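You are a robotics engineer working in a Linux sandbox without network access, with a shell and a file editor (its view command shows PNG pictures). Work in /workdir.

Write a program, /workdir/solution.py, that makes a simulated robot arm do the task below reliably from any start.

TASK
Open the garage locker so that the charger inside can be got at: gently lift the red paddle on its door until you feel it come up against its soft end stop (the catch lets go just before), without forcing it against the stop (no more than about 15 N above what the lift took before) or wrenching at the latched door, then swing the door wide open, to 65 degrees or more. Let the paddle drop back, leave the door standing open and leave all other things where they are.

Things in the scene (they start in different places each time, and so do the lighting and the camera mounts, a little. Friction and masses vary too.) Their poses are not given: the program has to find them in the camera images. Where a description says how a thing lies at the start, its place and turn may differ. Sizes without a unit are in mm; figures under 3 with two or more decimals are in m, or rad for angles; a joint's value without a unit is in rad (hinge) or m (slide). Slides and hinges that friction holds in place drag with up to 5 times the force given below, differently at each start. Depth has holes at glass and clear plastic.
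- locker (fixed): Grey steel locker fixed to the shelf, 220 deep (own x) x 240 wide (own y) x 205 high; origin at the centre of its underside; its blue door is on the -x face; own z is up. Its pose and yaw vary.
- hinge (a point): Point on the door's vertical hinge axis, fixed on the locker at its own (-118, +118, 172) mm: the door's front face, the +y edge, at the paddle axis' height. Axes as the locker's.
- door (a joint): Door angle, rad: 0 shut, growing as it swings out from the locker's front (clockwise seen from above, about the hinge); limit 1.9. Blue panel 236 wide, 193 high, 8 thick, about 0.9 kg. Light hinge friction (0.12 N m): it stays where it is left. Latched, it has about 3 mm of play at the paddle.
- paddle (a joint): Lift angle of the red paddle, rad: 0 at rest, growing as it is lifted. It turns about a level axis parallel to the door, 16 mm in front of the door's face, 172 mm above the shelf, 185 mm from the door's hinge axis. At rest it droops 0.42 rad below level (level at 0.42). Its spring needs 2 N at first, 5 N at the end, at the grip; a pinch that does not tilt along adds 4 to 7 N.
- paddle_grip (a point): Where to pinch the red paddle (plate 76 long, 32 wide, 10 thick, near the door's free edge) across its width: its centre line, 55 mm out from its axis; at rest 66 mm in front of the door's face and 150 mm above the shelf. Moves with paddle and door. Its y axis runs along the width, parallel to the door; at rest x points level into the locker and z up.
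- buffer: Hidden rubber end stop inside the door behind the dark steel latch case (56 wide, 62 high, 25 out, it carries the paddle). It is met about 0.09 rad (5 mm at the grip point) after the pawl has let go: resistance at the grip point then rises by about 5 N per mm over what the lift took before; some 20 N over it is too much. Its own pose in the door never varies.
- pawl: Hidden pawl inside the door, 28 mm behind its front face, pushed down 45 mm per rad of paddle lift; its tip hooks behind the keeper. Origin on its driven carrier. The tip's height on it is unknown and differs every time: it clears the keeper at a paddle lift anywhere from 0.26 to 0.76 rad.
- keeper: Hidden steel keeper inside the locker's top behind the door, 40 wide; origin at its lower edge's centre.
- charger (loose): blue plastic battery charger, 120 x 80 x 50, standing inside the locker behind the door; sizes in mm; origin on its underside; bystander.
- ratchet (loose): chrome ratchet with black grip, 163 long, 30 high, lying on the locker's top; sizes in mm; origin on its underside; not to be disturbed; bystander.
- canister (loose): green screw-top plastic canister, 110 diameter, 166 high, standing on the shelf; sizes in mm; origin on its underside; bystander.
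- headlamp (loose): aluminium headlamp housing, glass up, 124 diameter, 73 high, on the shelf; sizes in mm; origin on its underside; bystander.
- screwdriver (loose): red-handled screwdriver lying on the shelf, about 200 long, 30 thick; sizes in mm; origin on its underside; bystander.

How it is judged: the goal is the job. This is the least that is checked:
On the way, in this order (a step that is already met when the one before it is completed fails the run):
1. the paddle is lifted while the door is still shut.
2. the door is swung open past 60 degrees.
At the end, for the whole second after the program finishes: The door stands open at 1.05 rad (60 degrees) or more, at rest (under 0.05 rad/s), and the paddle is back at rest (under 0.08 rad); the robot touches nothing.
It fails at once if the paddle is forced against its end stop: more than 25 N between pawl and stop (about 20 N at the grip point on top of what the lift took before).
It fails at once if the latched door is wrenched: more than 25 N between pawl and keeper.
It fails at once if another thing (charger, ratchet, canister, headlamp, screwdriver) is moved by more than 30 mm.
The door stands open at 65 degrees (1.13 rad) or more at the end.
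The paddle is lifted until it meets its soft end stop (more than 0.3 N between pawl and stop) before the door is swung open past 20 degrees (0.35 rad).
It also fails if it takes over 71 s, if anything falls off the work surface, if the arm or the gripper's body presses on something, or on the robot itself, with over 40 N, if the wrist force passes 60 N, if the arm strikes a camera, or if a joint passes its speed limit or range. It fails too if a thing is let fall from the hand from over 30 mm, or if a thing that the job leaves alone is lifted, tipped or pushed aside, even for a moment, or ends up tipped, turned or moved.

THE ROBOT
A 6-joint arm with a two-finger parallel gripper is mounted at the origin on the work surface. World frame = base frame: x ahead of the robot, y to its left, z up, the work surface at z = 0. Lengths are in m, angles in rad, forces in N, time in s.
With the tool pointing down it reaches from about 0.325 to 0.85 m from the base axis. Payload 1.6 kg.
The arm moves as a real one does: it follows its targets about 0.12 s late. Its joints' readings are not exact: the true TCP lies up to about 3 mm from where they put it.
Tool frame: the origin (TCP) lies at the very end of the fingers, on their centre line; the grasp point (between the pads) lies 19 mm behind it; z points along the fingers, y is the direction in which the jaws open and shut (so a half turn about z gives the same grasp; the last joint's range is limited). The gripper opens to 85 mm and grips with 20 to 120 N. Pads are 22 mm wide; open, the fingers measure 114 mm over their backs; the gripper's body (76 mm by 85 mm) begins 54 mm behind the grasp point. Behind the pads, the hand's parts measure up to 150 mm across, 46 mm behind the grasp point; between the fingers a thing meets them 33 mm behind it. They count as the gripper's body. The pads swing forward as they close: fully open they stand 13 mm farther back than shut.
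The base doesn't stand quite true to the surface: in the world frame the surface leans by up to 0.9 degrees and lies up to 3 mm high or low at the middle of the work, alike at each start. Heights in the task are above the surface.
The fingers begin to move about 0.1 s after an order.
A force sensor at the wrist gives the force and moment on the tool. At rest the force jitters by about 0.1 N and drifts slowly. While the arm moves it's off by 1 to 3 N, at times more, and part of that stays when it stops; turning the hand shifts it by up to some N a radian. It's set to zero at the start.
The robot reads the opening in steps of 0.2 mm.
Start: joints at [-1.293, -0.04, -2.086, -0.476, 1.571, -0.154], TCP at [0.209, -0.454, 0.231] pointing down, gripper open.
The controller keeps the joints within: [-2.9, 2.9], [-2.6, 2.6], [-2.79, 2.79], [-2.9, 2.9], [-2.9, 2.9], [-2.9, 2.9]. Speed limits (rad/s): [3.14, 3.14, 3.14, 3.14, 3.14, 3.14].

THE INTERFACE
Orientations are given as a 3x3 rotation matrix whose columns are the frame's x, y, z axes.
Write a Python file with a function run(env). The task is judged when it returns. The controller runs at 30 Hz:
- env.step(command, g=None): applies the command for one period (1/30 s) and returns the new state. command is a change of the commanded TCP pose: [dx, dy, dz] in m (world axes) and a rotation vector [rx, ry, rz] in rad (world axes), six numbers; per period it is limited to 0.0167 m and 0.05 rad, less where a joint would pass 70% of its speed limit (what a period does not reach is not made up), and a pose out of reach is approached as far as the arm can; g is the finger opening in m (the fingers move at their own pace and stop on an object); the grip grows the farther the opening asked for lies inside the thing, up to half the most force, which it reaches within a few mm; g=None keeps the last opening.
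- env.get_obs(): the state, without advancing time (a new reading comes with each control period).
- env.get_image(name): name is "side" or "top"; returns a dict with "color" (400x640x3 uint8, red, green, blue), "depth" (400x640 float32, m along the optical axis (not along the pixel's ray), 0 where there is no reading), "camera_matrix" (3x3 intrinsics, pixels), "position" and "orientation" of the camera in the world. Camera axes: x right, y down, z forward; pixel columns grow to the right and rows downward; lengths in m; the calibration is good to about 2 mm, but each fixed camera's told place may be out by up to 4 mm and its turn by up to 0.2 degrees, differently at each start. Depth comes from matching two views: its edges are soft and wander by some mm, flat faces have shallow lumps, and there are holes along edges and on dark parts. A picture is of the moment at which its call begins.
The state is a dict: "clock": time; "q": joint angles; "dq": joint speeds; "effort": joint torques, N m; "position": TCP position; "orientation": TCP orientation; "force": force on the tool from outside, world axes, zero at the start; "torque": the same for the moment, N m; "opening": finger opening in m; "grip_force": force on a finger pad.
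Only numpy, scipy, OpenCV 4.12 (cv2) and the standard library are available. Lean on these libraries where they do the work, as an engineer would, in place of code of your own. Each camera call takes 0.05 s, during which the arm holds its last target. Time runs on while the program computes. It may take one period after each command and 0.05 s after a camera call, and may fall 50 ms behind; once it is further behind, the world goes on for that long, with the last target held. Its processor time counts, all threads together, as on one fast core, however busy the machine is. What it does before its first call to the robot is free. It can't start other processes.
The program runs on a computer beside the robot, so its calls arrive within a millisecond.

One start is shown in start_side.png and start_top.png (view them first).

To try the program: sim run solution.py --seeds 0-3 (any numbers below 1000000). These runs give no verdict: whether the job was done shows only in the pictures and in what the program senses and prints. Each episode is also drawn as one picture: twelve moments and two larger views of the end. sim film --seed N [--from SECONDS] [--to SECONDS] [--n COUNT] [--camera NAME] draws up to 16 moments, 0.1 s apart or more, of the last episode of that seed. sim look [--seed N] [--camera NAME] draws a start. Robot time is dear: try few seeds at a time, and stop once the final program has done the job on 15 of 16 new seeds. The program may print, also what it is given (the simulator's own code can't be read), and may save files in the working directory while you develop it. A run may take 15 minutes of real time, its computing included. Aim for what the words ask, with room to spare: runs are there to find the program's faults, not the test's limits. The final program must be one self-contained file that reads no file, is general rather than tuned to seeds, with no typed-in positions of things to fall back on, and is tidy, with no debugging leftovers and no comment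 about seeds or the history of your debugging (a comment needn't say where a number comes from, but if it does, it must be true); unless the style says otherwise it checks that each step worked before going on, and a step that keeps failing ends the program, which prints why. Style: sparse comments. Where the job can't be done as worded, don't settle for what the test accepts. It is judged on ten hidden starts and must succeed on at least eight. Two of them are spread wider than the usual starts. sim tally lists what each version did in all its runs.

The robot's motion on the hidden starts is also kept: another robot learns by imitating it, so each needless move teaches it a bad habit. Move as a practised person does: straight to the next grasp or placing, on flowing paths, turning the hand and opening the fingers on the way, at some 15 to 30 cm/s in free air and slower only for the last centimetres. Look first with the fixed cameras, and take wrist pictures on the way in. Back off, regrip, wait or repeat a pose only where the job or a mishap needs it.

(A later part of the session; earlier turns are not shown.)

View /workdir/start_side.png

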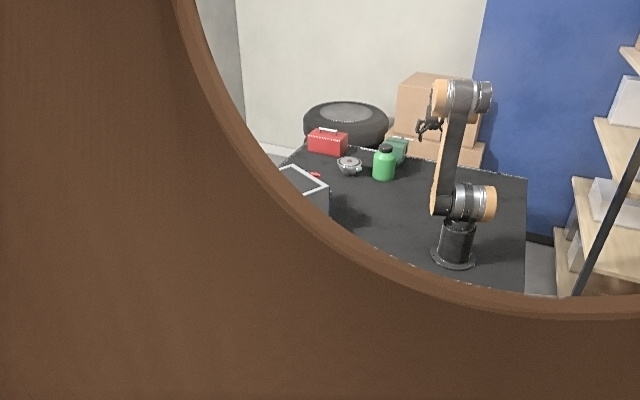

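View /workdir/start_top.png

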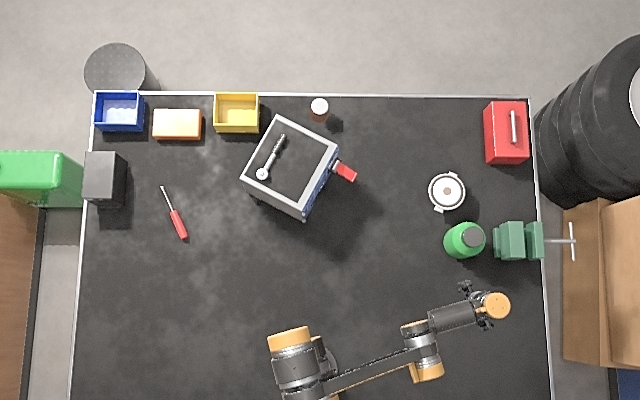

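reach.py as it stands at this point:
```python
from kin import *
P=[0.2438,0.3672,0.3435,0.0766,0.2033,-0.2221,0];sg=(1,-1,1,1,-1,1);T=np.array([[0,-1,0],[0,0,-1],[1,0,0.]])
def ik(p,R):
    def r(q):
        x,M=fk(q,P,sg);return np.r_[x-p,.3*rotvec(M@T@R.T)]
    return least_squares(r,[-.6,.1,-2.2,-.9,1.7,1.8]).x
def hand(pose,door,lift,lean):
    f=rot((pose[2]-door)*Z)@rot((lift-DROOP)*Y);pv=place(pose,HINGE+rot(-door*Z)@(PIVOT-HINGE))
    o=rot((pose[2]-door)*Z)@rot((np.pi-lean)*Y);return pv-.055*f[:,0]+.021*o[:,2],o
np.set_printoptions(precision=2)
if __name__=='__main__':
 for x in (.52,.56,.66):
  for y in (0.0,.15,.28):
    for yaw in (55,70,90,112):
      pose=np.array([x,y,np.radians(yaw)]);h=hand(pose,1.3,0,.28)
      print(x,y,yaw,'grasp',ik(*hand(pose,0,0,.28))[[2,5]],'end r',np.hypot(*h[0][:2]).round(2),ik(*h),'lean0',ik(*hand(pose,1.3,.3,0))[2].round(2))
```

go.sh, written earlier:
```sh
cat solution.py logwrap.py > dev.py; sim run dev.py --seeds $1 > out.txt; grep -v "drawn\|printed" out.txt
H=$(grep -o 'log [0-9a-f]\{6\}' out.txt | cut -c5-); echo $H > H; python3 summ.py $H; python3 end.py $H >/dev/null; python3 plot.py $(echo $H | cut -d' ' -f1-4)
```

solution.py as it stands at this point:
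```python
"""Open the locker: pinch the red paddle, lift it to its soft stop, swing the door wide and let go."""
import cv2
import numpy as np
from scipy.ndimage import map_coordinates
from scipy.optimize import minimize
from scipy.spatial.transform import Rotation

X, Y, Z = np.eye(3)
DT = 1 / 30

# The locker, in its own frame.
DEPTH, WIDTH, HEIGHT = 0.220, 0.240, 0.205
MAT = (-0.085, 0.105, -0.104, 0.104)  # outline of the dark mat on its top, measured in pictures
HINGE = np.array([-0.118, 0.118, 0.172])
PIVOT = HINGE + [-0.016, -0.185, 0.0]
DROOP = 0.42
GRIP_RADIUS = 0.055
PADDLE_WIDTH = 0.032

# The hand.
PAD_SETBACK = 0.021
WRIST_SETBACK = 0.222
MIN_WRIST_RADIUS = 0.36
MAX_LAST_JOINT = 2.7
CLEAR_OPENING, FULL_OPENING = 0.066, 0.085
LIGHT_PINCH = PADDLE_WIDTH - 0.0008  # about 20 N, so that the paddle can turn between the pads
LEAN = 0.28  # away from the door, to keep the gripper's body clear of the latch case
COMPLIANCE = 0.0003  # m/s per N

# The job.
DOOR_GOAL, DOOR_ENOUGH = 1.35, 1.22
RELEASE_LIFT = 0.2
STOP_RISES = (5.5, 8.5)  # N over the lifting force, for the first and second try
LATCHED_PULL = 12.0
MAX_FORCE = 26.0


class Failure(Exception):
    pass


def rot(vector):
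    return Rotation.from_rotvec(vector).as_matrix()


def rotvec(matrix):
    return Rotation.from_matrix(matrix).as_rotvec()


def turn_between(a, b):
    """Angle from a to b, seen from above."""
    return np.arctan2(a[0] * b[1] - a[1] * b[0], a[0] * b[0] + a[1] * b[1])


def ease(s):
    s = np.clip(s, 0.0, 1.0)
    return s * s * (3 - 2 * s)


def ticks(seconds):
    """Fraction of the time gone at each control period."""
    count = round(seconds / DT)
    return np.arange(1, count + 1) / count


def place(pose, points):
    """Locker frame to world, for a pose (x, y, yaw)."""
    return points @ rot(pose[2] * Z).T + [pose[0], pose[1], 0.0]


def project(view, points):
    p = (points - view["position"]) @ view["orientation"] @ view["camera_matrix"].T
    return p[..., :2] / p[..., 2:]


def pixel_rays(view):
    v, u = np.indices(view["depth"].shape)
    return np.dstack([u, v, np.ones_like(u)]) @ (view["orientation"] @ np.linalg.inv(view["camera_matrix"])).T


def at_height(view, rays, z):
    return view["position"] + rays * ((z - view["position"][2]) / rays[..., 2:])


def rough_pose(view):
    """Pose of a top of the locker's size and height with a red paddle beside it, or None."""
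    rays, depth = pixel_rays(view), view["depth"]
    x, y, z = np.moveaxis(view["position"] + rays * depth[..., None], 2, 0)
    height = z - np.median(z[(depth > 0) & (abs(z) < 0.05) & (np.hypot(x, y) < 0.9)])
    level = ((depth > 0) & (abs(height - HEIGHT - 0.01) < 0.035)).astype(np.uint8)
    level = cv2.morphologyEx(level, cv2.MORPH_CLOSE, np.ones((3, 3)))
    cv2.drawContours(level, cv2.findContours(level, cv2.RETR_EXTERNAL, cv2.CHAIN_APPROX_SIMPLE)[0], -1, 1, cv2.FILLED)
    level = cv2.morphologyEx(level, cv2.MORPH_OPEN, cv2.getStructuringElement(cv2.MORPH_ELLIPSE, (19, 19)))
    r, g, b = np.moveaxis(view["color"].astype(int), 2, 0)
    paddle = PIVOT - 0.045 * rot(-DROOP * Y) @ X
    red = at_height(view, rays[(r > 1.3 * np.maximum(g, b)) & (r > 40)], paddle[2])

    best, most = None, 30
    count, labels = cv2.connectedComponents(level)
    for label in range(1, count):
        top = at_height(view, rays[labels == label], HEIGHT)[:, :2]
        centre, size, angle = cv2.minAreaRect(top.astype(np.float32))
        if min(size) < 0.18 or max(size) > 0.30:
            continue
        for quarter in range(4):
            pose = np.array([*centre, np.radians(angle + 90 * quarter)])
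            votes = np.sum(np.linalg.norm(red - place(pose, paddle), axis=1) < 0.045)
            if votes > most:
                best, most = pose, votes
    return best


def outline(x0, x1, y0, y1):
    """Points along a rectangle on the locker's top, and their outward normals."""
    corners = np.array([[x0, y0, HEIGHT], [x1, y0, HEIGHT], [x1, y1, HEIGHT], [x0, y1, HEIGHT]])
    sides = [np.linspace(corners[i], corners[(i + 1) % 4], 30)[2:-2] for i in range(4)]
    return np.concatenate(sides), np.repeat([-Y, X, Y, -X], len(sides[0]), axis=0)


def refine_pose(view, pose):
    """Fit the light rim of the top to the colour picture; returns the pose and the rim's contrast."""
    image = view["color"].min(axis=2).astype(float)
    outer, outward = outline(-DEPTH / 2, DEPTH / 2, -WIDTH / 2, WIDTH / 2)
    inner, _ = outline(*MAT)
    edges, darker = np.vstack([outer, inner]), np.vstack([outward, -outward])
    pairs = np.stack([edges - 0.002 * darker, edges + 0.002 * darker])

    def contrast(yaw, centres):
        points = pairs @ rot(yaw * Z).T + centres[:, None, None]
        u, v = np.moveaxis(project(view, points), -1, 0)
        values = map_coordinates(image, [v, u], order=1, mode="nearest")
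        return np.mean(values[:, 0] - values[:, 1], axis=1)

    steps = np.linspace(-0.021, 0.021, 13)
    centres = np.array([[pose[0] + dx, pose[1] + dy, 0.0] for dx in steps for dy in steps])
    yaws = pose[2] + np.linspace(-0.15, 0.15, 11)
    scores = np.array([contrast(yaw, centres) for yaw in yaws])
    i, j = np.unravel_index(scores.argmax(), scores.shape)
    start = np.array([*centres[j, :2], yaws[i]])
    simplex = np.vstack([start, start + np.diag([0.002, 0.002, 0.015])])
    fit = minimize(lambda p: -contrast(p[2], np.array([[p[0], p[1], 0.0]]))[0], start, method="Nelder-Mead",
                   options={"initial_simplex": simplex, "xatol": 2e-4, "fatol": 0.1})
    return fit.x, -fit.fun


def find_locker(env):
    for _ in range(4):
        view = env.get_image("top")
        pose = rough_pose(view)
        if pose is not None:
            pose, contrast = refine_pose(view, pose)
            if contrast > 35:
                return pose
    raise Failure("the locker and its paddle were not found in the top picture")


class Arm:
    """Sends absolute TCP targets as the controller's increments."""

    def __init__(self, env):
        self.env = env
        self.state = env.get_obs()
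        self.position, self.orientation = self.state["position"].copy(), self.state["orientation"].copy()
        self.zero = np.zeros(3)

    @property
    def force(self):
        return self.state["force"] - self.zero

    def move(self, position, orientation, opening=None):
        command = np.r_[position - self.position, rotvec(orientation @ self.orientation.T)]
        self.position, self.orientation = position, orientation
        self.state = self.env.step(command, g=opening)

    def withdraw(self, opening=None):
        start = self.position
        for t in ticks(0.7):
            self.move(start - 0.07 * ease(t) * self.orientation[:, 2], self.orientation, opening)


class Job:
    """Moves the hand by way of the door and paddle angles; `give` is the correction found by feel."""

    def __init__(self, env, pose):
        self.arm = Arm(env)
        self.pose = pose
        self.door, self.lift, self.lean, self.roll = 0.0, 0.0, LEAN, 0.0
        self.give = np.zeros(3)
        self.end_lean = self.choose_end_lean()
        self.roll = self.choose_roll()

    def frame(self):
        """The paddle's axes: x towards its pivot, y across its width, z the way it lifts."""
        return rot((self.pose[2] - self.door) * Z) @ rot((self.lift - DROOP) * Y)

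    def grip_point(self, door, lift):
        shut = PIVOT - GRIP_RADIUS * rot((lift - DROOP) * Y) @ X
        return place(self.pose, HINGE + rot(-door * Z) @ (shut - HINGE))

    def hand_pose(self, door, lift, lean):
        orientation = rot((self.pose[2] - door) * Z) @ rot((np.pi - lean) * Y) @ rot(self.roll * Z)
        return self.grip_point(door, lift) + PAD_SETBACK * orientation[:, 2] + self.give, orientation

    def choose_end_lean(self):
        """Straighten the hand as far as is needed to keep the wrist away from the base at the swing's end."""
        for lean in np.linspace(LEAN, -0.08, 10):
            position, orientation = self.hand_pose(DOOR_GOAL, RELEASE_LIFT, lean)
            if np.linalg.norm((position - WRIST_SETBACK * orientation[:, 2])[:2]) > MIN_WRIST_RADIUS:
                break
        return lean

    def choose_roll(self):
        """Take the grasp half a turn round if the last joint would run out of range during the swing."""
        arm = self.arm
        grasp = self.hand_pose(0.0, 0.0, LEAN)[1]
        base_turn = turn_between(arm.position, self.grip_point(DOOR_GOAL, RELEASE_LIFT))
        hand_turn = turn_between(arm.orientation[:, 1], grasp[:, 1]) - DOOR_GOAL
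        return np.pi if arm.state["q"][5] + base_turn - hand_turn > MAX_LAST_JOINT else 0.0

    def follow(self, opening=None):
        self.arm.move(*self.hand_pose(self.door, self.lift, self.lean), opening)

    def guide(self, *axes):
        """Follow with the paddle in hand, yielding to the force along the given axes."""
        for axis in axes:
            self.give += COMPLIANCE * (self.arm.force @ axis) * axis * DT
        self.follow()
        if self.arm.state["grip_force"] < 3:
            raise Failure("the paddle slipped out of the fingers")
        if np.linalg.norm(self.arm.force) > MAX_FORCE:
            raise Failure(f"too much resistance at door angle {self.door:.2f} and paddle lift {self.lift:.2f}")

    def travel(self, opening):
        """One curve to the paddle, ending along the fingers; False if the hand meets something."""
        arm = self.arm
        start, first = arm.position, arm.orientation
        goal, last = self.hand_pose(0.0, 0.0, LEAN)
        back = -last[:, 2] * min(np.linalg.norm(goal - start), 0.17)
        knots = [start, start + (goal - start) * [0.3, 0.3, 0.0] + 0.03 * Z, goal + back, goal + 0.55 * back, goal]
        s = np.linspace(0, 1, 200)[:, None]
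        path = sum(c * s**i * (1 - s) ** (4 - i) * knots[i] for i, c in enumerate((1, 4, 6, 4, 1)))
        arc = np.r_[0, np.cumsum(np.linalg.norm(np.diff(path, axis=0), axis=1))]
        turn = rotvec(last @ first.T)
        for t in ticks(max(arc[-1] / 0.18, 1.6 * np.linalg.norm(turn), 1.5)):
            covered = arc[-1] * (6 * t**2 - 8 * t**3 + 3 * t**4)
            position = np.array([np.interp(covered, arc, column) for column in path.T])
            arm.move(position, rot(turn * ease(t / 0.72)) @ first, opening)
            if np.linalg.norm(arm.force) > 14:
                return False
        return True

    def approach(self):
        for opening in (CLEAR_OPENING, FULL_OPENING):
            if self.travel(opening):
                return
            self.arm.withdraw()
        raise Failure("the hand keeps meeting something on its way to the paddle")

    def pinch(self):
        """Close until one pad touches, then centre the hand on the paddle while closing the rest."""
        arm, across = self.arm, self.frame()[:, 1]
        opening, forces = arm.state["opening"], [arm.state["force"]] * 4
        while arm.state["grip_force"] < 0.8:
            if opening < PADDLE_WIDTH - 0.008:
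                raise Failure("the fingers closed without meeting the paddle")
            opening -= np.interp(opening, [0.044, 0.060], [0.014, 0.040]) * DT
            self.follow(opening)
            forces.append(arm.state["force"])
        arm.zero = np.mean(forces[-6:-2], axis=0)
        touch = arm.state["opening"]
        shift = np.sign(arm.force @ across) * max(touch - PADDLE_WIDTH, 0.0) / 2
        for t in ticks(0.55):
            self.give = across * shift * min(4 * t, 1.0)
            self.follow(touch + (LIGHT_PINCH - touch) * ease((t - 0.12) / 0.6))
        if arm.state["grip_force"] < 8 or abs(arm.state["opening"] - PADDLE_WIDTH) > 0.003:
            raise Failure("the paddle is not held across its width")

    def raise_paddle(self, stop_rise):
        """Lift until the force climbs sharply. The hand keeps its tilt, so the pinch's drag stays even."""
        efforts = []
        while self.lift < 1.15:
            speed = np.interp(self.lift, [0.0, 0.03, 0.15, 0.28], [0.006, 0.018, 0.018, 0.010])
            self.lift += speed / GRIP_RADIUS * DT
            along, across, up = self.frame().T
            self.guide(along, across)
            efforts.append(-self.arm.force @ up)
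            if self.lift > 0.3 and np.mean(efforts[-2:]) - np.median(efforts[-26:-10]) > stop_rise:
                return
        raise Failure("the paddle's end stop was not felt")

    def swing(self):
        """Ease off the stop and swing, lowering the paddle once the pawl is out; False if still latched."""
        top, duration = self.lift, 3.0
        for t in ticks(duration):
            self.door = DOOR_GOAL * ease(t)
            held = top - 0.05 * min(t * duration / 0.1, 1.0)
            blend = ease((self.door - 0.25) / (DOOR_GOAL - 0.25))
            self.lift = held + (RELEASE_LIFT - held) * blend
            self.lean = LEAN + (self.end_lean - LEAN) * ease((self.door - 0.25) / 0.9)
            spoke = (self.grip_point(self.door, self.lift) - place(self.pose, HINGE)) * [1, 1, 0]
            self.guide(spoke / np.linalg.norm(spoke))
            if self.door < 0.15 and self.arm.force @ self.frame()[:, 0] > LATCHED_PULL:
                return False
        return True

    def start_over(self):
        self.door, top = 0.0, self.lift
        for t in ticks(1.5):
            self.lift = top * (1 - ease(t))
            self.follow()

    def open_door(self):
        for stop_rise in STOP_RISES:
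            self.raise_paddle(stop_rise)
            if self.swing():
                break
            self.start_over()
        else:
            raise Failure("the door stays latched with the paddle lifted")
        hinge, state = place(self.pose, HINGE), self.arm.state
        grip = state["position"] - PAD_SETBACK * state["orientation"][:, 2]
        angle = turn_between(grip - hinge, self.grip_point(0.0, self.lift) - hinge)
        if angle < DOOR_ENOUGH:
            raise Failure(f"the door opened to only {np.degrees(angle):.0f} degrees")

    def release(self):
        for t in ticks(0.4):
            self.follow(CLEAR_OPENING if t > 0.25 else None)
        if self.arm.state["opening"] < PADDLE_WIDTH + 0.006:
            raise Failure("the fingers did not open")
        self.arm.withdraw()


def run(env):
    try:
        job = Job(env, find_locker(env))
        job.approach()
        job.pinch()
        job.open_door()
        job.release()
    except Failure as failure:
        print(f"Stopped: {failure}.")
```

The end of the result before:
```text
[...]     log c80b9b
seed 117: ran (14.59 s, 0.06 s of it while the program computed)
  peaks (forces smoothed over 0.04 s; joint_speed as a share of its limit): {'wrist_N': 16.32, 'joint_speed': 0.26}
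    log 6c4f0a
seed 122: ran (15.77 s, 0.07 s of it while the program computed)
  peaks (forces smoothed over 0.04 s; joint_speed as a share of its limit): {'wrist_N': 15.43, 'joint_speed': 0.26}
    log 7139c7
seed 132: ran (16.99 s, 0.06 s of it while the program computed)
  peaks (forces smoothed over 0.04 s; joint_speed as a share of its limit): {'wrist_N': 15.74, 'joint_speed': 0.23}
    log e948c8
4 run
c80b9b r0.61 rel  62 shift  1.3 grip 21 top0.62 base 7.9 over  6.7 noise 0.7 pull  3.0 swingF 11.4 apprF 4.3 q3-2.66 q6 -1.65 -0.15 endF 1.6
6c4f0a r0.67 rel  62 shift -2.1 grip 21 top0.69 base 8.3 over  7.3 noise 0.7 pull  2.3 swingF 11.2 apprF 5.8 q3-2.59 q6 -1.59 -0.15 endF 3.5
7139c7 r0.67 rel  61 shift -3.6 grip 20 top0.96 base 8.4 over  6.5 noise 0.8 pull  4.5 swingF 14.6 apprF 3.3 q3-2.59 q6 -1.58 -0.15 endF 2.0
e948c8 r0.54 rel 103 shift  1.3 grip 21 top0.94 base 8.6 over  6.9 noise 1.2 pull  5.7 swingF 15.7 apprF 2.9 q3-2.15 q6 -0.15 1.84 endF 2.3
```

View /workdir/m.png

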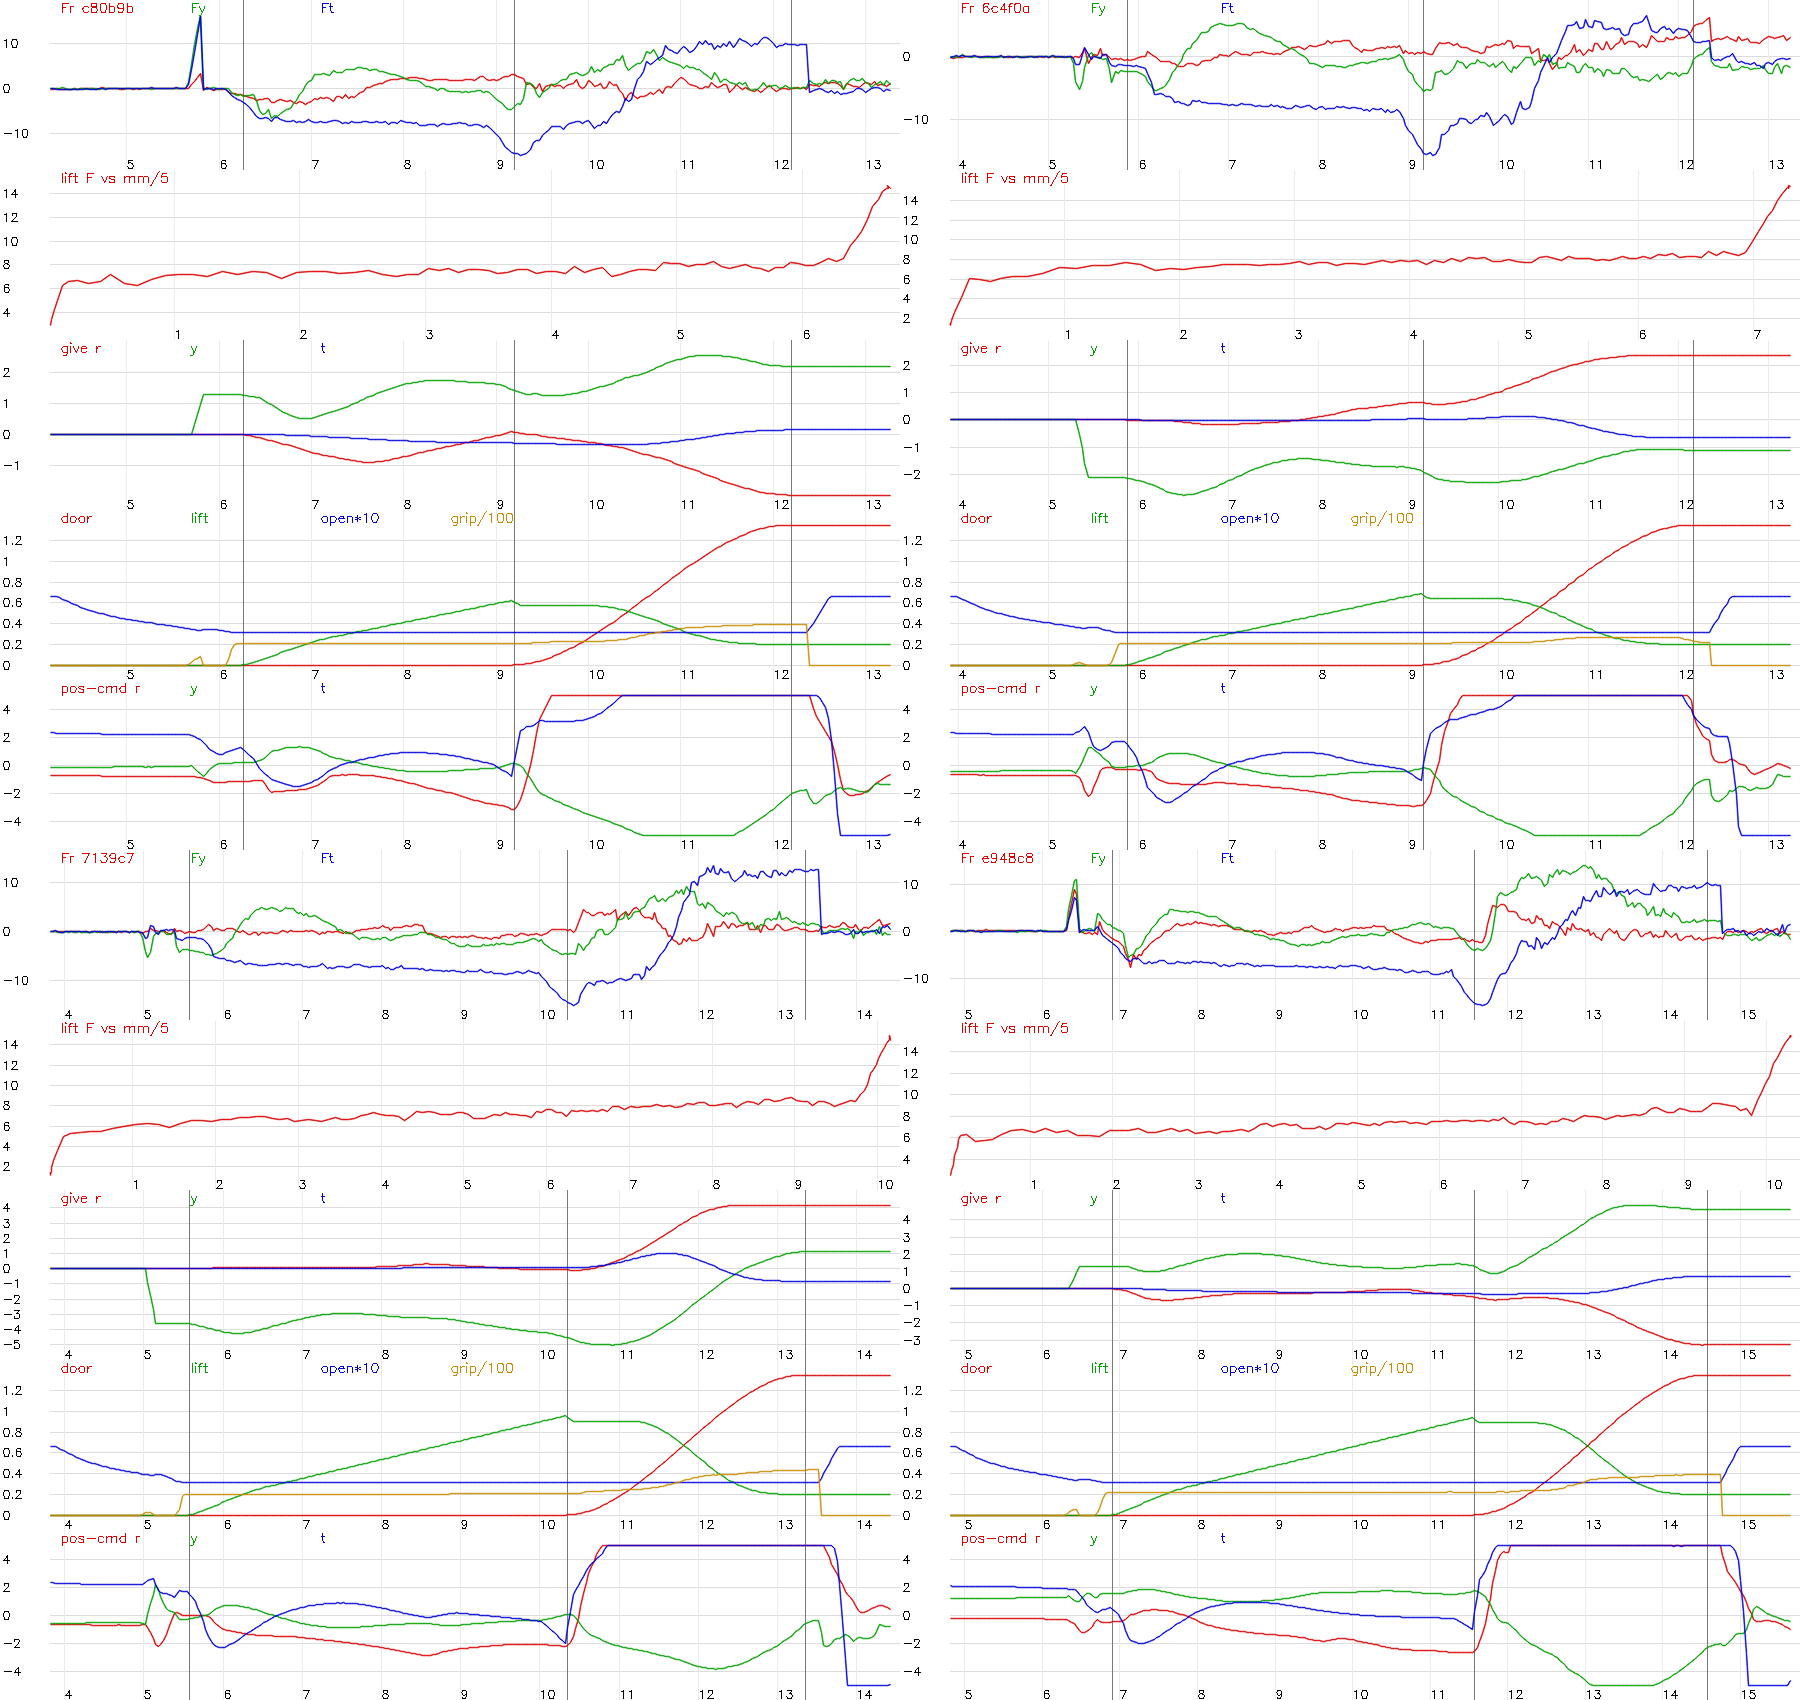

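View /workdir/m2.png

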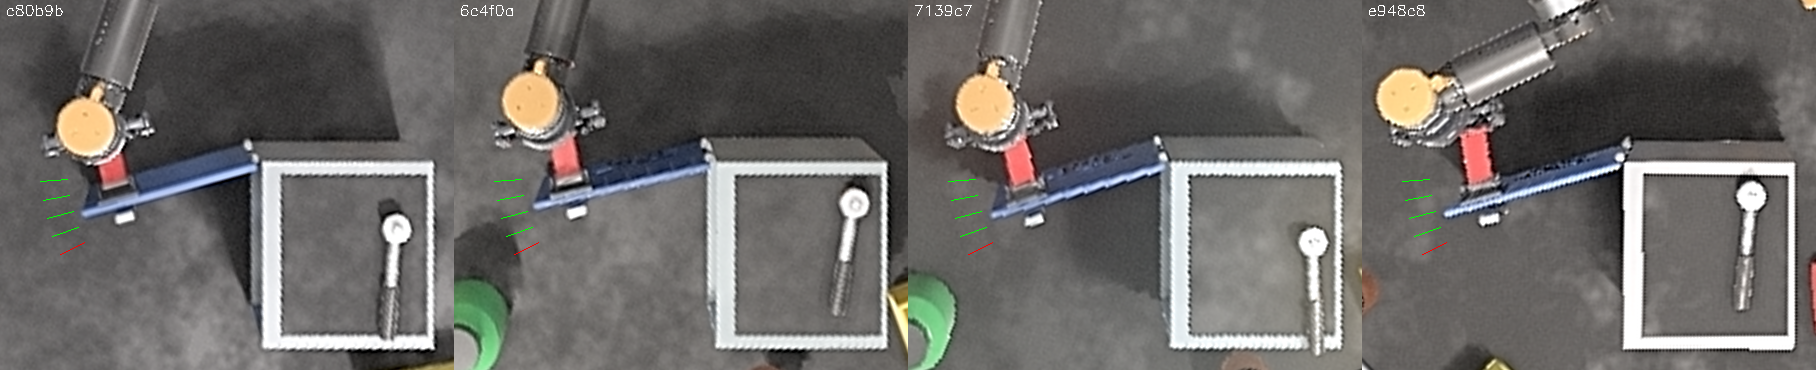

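```bash
cd /workdir; python3 - <<'E'
s=open('solution.py').read()
def R(a,b):
    global s
    assert s.count(a)==1,a
    s=s.replace(a,b)
R("WRIST_SETBACK = 0.222\n","WRIST_SETBACK = 0.222\nSENSOR_SETBACK = 0.185  # behind the grasp point\n")
R("COMPLIANCE = 0.0003  # m/s per N\n","COMPLIANCE = 0.0003  # m/s per N\nTWIST_COMPLIANCE = 0.08  # rad/s per N m\n")
R("MAX_FORCE = 26.0\n","MAX_LIFT_FORCE, MAX_SWING_FORCE = 24.0, 32.0\n")
R("        self.zero = np.zeros(3)\n","        self.zero, self.torque_zero = np.zeros(3), np.zeros(3)\n")
R('''    def move(self''','''    @property
    def twist(self):
        """Moment about the vertical through the grasp point."""
        lever = SENSOR_SETBACK * self.state["orientation"][:, 2]
        return (self.state["torque"] - self.torque_zero - np.cross(lever, self.force))[2]

    def move(self''')
R("`give` is the correction found by feel","`give` and `yaw` are corrections found by feel")
R("        self.give = np.zeros(3)\n","        self.give, self.yaw = np.zeros(3), 0.0\n")
R("rot((self.pose[2] - door) * Z) @ rot((np.pi","rot((self.pose[2] - door + self.yaw) * Z) @ rot((np.pi")
R("def guide(self, *axes):","def guide(self, axes, max_force):")
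R("> MAX_FORCE:","> max_force:")
R("self.guide(along, across)","self.guide([along, across], MAX_LIFT_FORCE)")
R("            self.guide(spoke / np.linalg.norm(spoke))","            self.yaw += TWIST_COMPLIANCE * self.arm.twist * DT\n            self.guide([spoke / np.linalg.norm(spoke)], MAX_SWING_FORCE)")
R('opening, forces = arm.state["opening"], [arm.state["force"]] * 4','opening, wrenches = arm.state["opening"], [(arm.state["force"], arm.state["torque"])] * 4')
R('forces.append(arm.state["force"])','wrenches.append((arm.state["force"], arm.state["torque"]))')
R("arm.zero = np.mean(forces[-6:-2], axis=0)","arm.zero, arm.torque_zero = np.mean(wrenches[-6:-2], axis=0)")
R("self.lift < 1.15","self.lift < 1.25")
open('solution.py','w').write(s)
E
cat > reach2.py <<'E'
from reach import *
import solution as S,pickle
o=pickle.load(open('data/s0.pkl','rb'))['obs']
class E:
    def get_obs(s):return o
for r in (.51,.55,.62,.71):
  for rel in (48,55,62,70,90,112):
    row=''
    for az in (0,.5):
      j=S.Job(E(),np.array([r*np.cos(az),r*np.sin(az),az+np.radians(rel)]));roll=j.roll;j.roll=0
      q=ik(*j.hand_pose(S.DOOR_GOAL,.2,j.end_lean));q0=ik(*j.hand_pose(0,0,S.LEAN))
      row+=f' | lean {j.end_lean:5.2f} flip {roll>0:d} q3 {q0[2]:.2f} {q[2]:.2f} q6 {q[5]:.2f}'
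    print(r,rel,row)
E
python3 reach2.py; bash go.sh 2,10,122,132
```

View /workdir/m.png

View /workdir/m2.png

```text
0.51 48  | lean -0.08 flip 1 q3 -2.38 -2.76 q6 2.74 | lean -0.08 flip 1 q3 -2.38 -2.76 q6 2.74
0.51 55  | lean -0.08 flip 0 q3 -2.28 -2.72 q6 2.59 | lean -0.08 flip 0 q3 -2.28 -2.72 q6 2.59
0.51 62  | lean -0.08 flip 0 q3 -2.19 -2.65 q6 2.47 | lean -0.08 flip 0 q3 -2.19 -2.65 q6 2.47
0.51 70  | lean  0.00 flip 0 q3 -2.08 -2.60 q6 2.31 | lean  0.00 flip 0 q3 -2.08 -2.60 q6 2.31
0.51 90  | lean  0.28 flip 0 q3 -1.82 -2.40 q6 1.95 | lean  0.28 flip 0 q3 -1.82 -2.40 q6 1.95
0.51 112  | lean  0.28 flip 0 q3 -1.55 -1.98 q6 1.71 | lean  0.28 flip 0 q3 -1.55 -1.98 q6 1.71
0.55 48  | lean -0.08 flip 1 q3 -2.28 -2.72 q6 2.85 | lean -0.08 flip 1 q3 -2.28 -2.72 q6 2.85
0.55 55  | lean -0.08 flip 1 q3 -2.18 -2.66 q6 2.70 | lean -0.08 flip 1 q3 -2.18 -2.66 q6 2.70
0.55 62  | lean -0.08 flip 0 q3 -2.08 -2.58 q6 2.56 | lean -0.08 flip 0 q3 -2.08 -2.58 q6 2.56
0.55 70  | lean  0.16 flip 0 q3 -1.97 -2.63 q6 2.34 | lean  0.16 flip 0 q3 -1.97 -2.63 q6 2.34
0.55 90  | lean  0.28 flip 0 q3 -1.69 -2.32 q6 2.03 | lean  0.28 flip 0 q3 -1.69 -2.32 q6 2.03
0.55 112  | lean  0.28 flip 0 q3 -1.40 -1.88 q6 1.76 | lean  0.28 flip 0 q3 -1.40 -1.88 q6 1.76
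0.62 48  | lean -0.08 flip 1 q3 -2.09 -2.60 q6 3.00 | lean -0.08 flip 1 q3 -2.09 -2.60 q6 3.00
0.62 55  | lean  0.00 flip 1 q3 -1.98 -2.60 q6 2.82 | lean  0.00 flip 1 q3 -1.98 -2.60 q6 2.82
0.62 62  | lean  0.20 flip 1 q3 -1.88 -2.65 q6 2.63 | lean  0.20 flip 1 q3 -1.88 -2.65 q6 2.63
0.62 70  | lean  0.28 flip 0 q3 -1.75 -2.56 q6 2.46 | lean  0.28 flip 0 q3 -1.75 -2.56 q6 2.46
0.62 90  | lean  0.28 flip 0 q3 -1.43 -2.16 q6 2.13 | lean  0.28 flip 0 q3 -1.43 -2.16 q6 2.13
0.62 112  | lean  0.28 flip 0 q3 -1.08 -1.68 q6 1.84 | lean  0.28 flip 0 q3 -1.08 -1.68 q6 1.84
0.71 48  | lean  0.28 flip 1 q3 -1.81 -2.68 q6 3.13 | lean  0.28 flip 1 q3 -1.81 -2.68 q6 3.13
0.71 55  | lean  0.28 flip 1 q3 -1.69 -2.59 q6 2.94 | lean  0.28 flip 1 q3 -1.69 -2.59 q6 2.94
0.71 62  | lean  0.28 flip 1 q3 -1.57 -2.48 q6 2.77 | lean  0.28 flip 1 q3 -1.57 -2.48 q6 2.77
0.71 70  | lean  0.28 flip 0 q3 -1.43 -2.34 q6 2.60 | lean  0.28 flip 0 q3 -1.43 -2.34 q6 2.60
0.71 90  | lean  0.28 flip 0 q3 -1.03 -1.92 q6 2.24 | lean  0.28 flip 0 q3 -1.03 -1.92 q6 2.24
0.71 112  | lean  0.28 flip 0 q3 -0.43 -1.37 q6 1.92 | lean  0.28 flip 0 q3 -0.43 -1.37 q6 1.92
seed 2: ran (14.39 s, 0.06 s of it while the program computed)
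  peaks (forces smoothed over 0.04 s; joint_speed as a share of its limit): {'wrist_N': 16.17, 'joint_speed': 0.26}
    log 86c9fc
seed 10: ran (14.58 s, 0.05 s of it while the program computed)
  peaks (forces smoothed over 0.04 s; joint_speed as a share of its limit): {'wrist_N': 16.12, 'joint_speed': 0.32}
    log af7917
seed 122: ran (15.7 s)
  peaks (forces smoothed over 0.04 s; joint_speed as a share of its limit): {'wrist_N': 15.53, 'joint_speed': 0.26}
    log 7139c7
seed 132: ran (16.93 s)
  peaks (forces smoothed over 0.04 s; joint_speed as a share of its limit): {'wrist_N': 15.67, 'joint_speed': 0.23}
    log e948c8
4 run
86c9fc r0.66 rel  71 shift  7.9 grip 21 top0.76 base 9.1 over  6.4 noise 1.0 pull  3.3 swingF 10.4 apprF 2.9 q3-2.45 q6 -0.15 2.47 endF 1.7
af7917 r0.64 rel  67 shift  0.5 grip 20 top0.74 base 7.3 over  6.6 noise 0.6 pull  3.5 swingF  9.4 apprF 2.7 q3-2.56 q6 -0.15 2.52 endF 1.7
7139c7 r0.67 rel  61 shift -3.6 grip 20 top0.96 base 8.4 over  6.5 noise 0.8 pull  7.9 swingF 13.7 apprF 3.2 q3-2.59 q6 -1.58 -0.15 endF 1.5
e948c8 r0.54 rel 103 shift  1.3 grip 21 top0.94 base 8.7 over  7.0 noise 1.1 pull  6.6 swingF 12.4 apprF 2.7 q3-2.15 q6 -0.15 1.80 endF 0.9
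```

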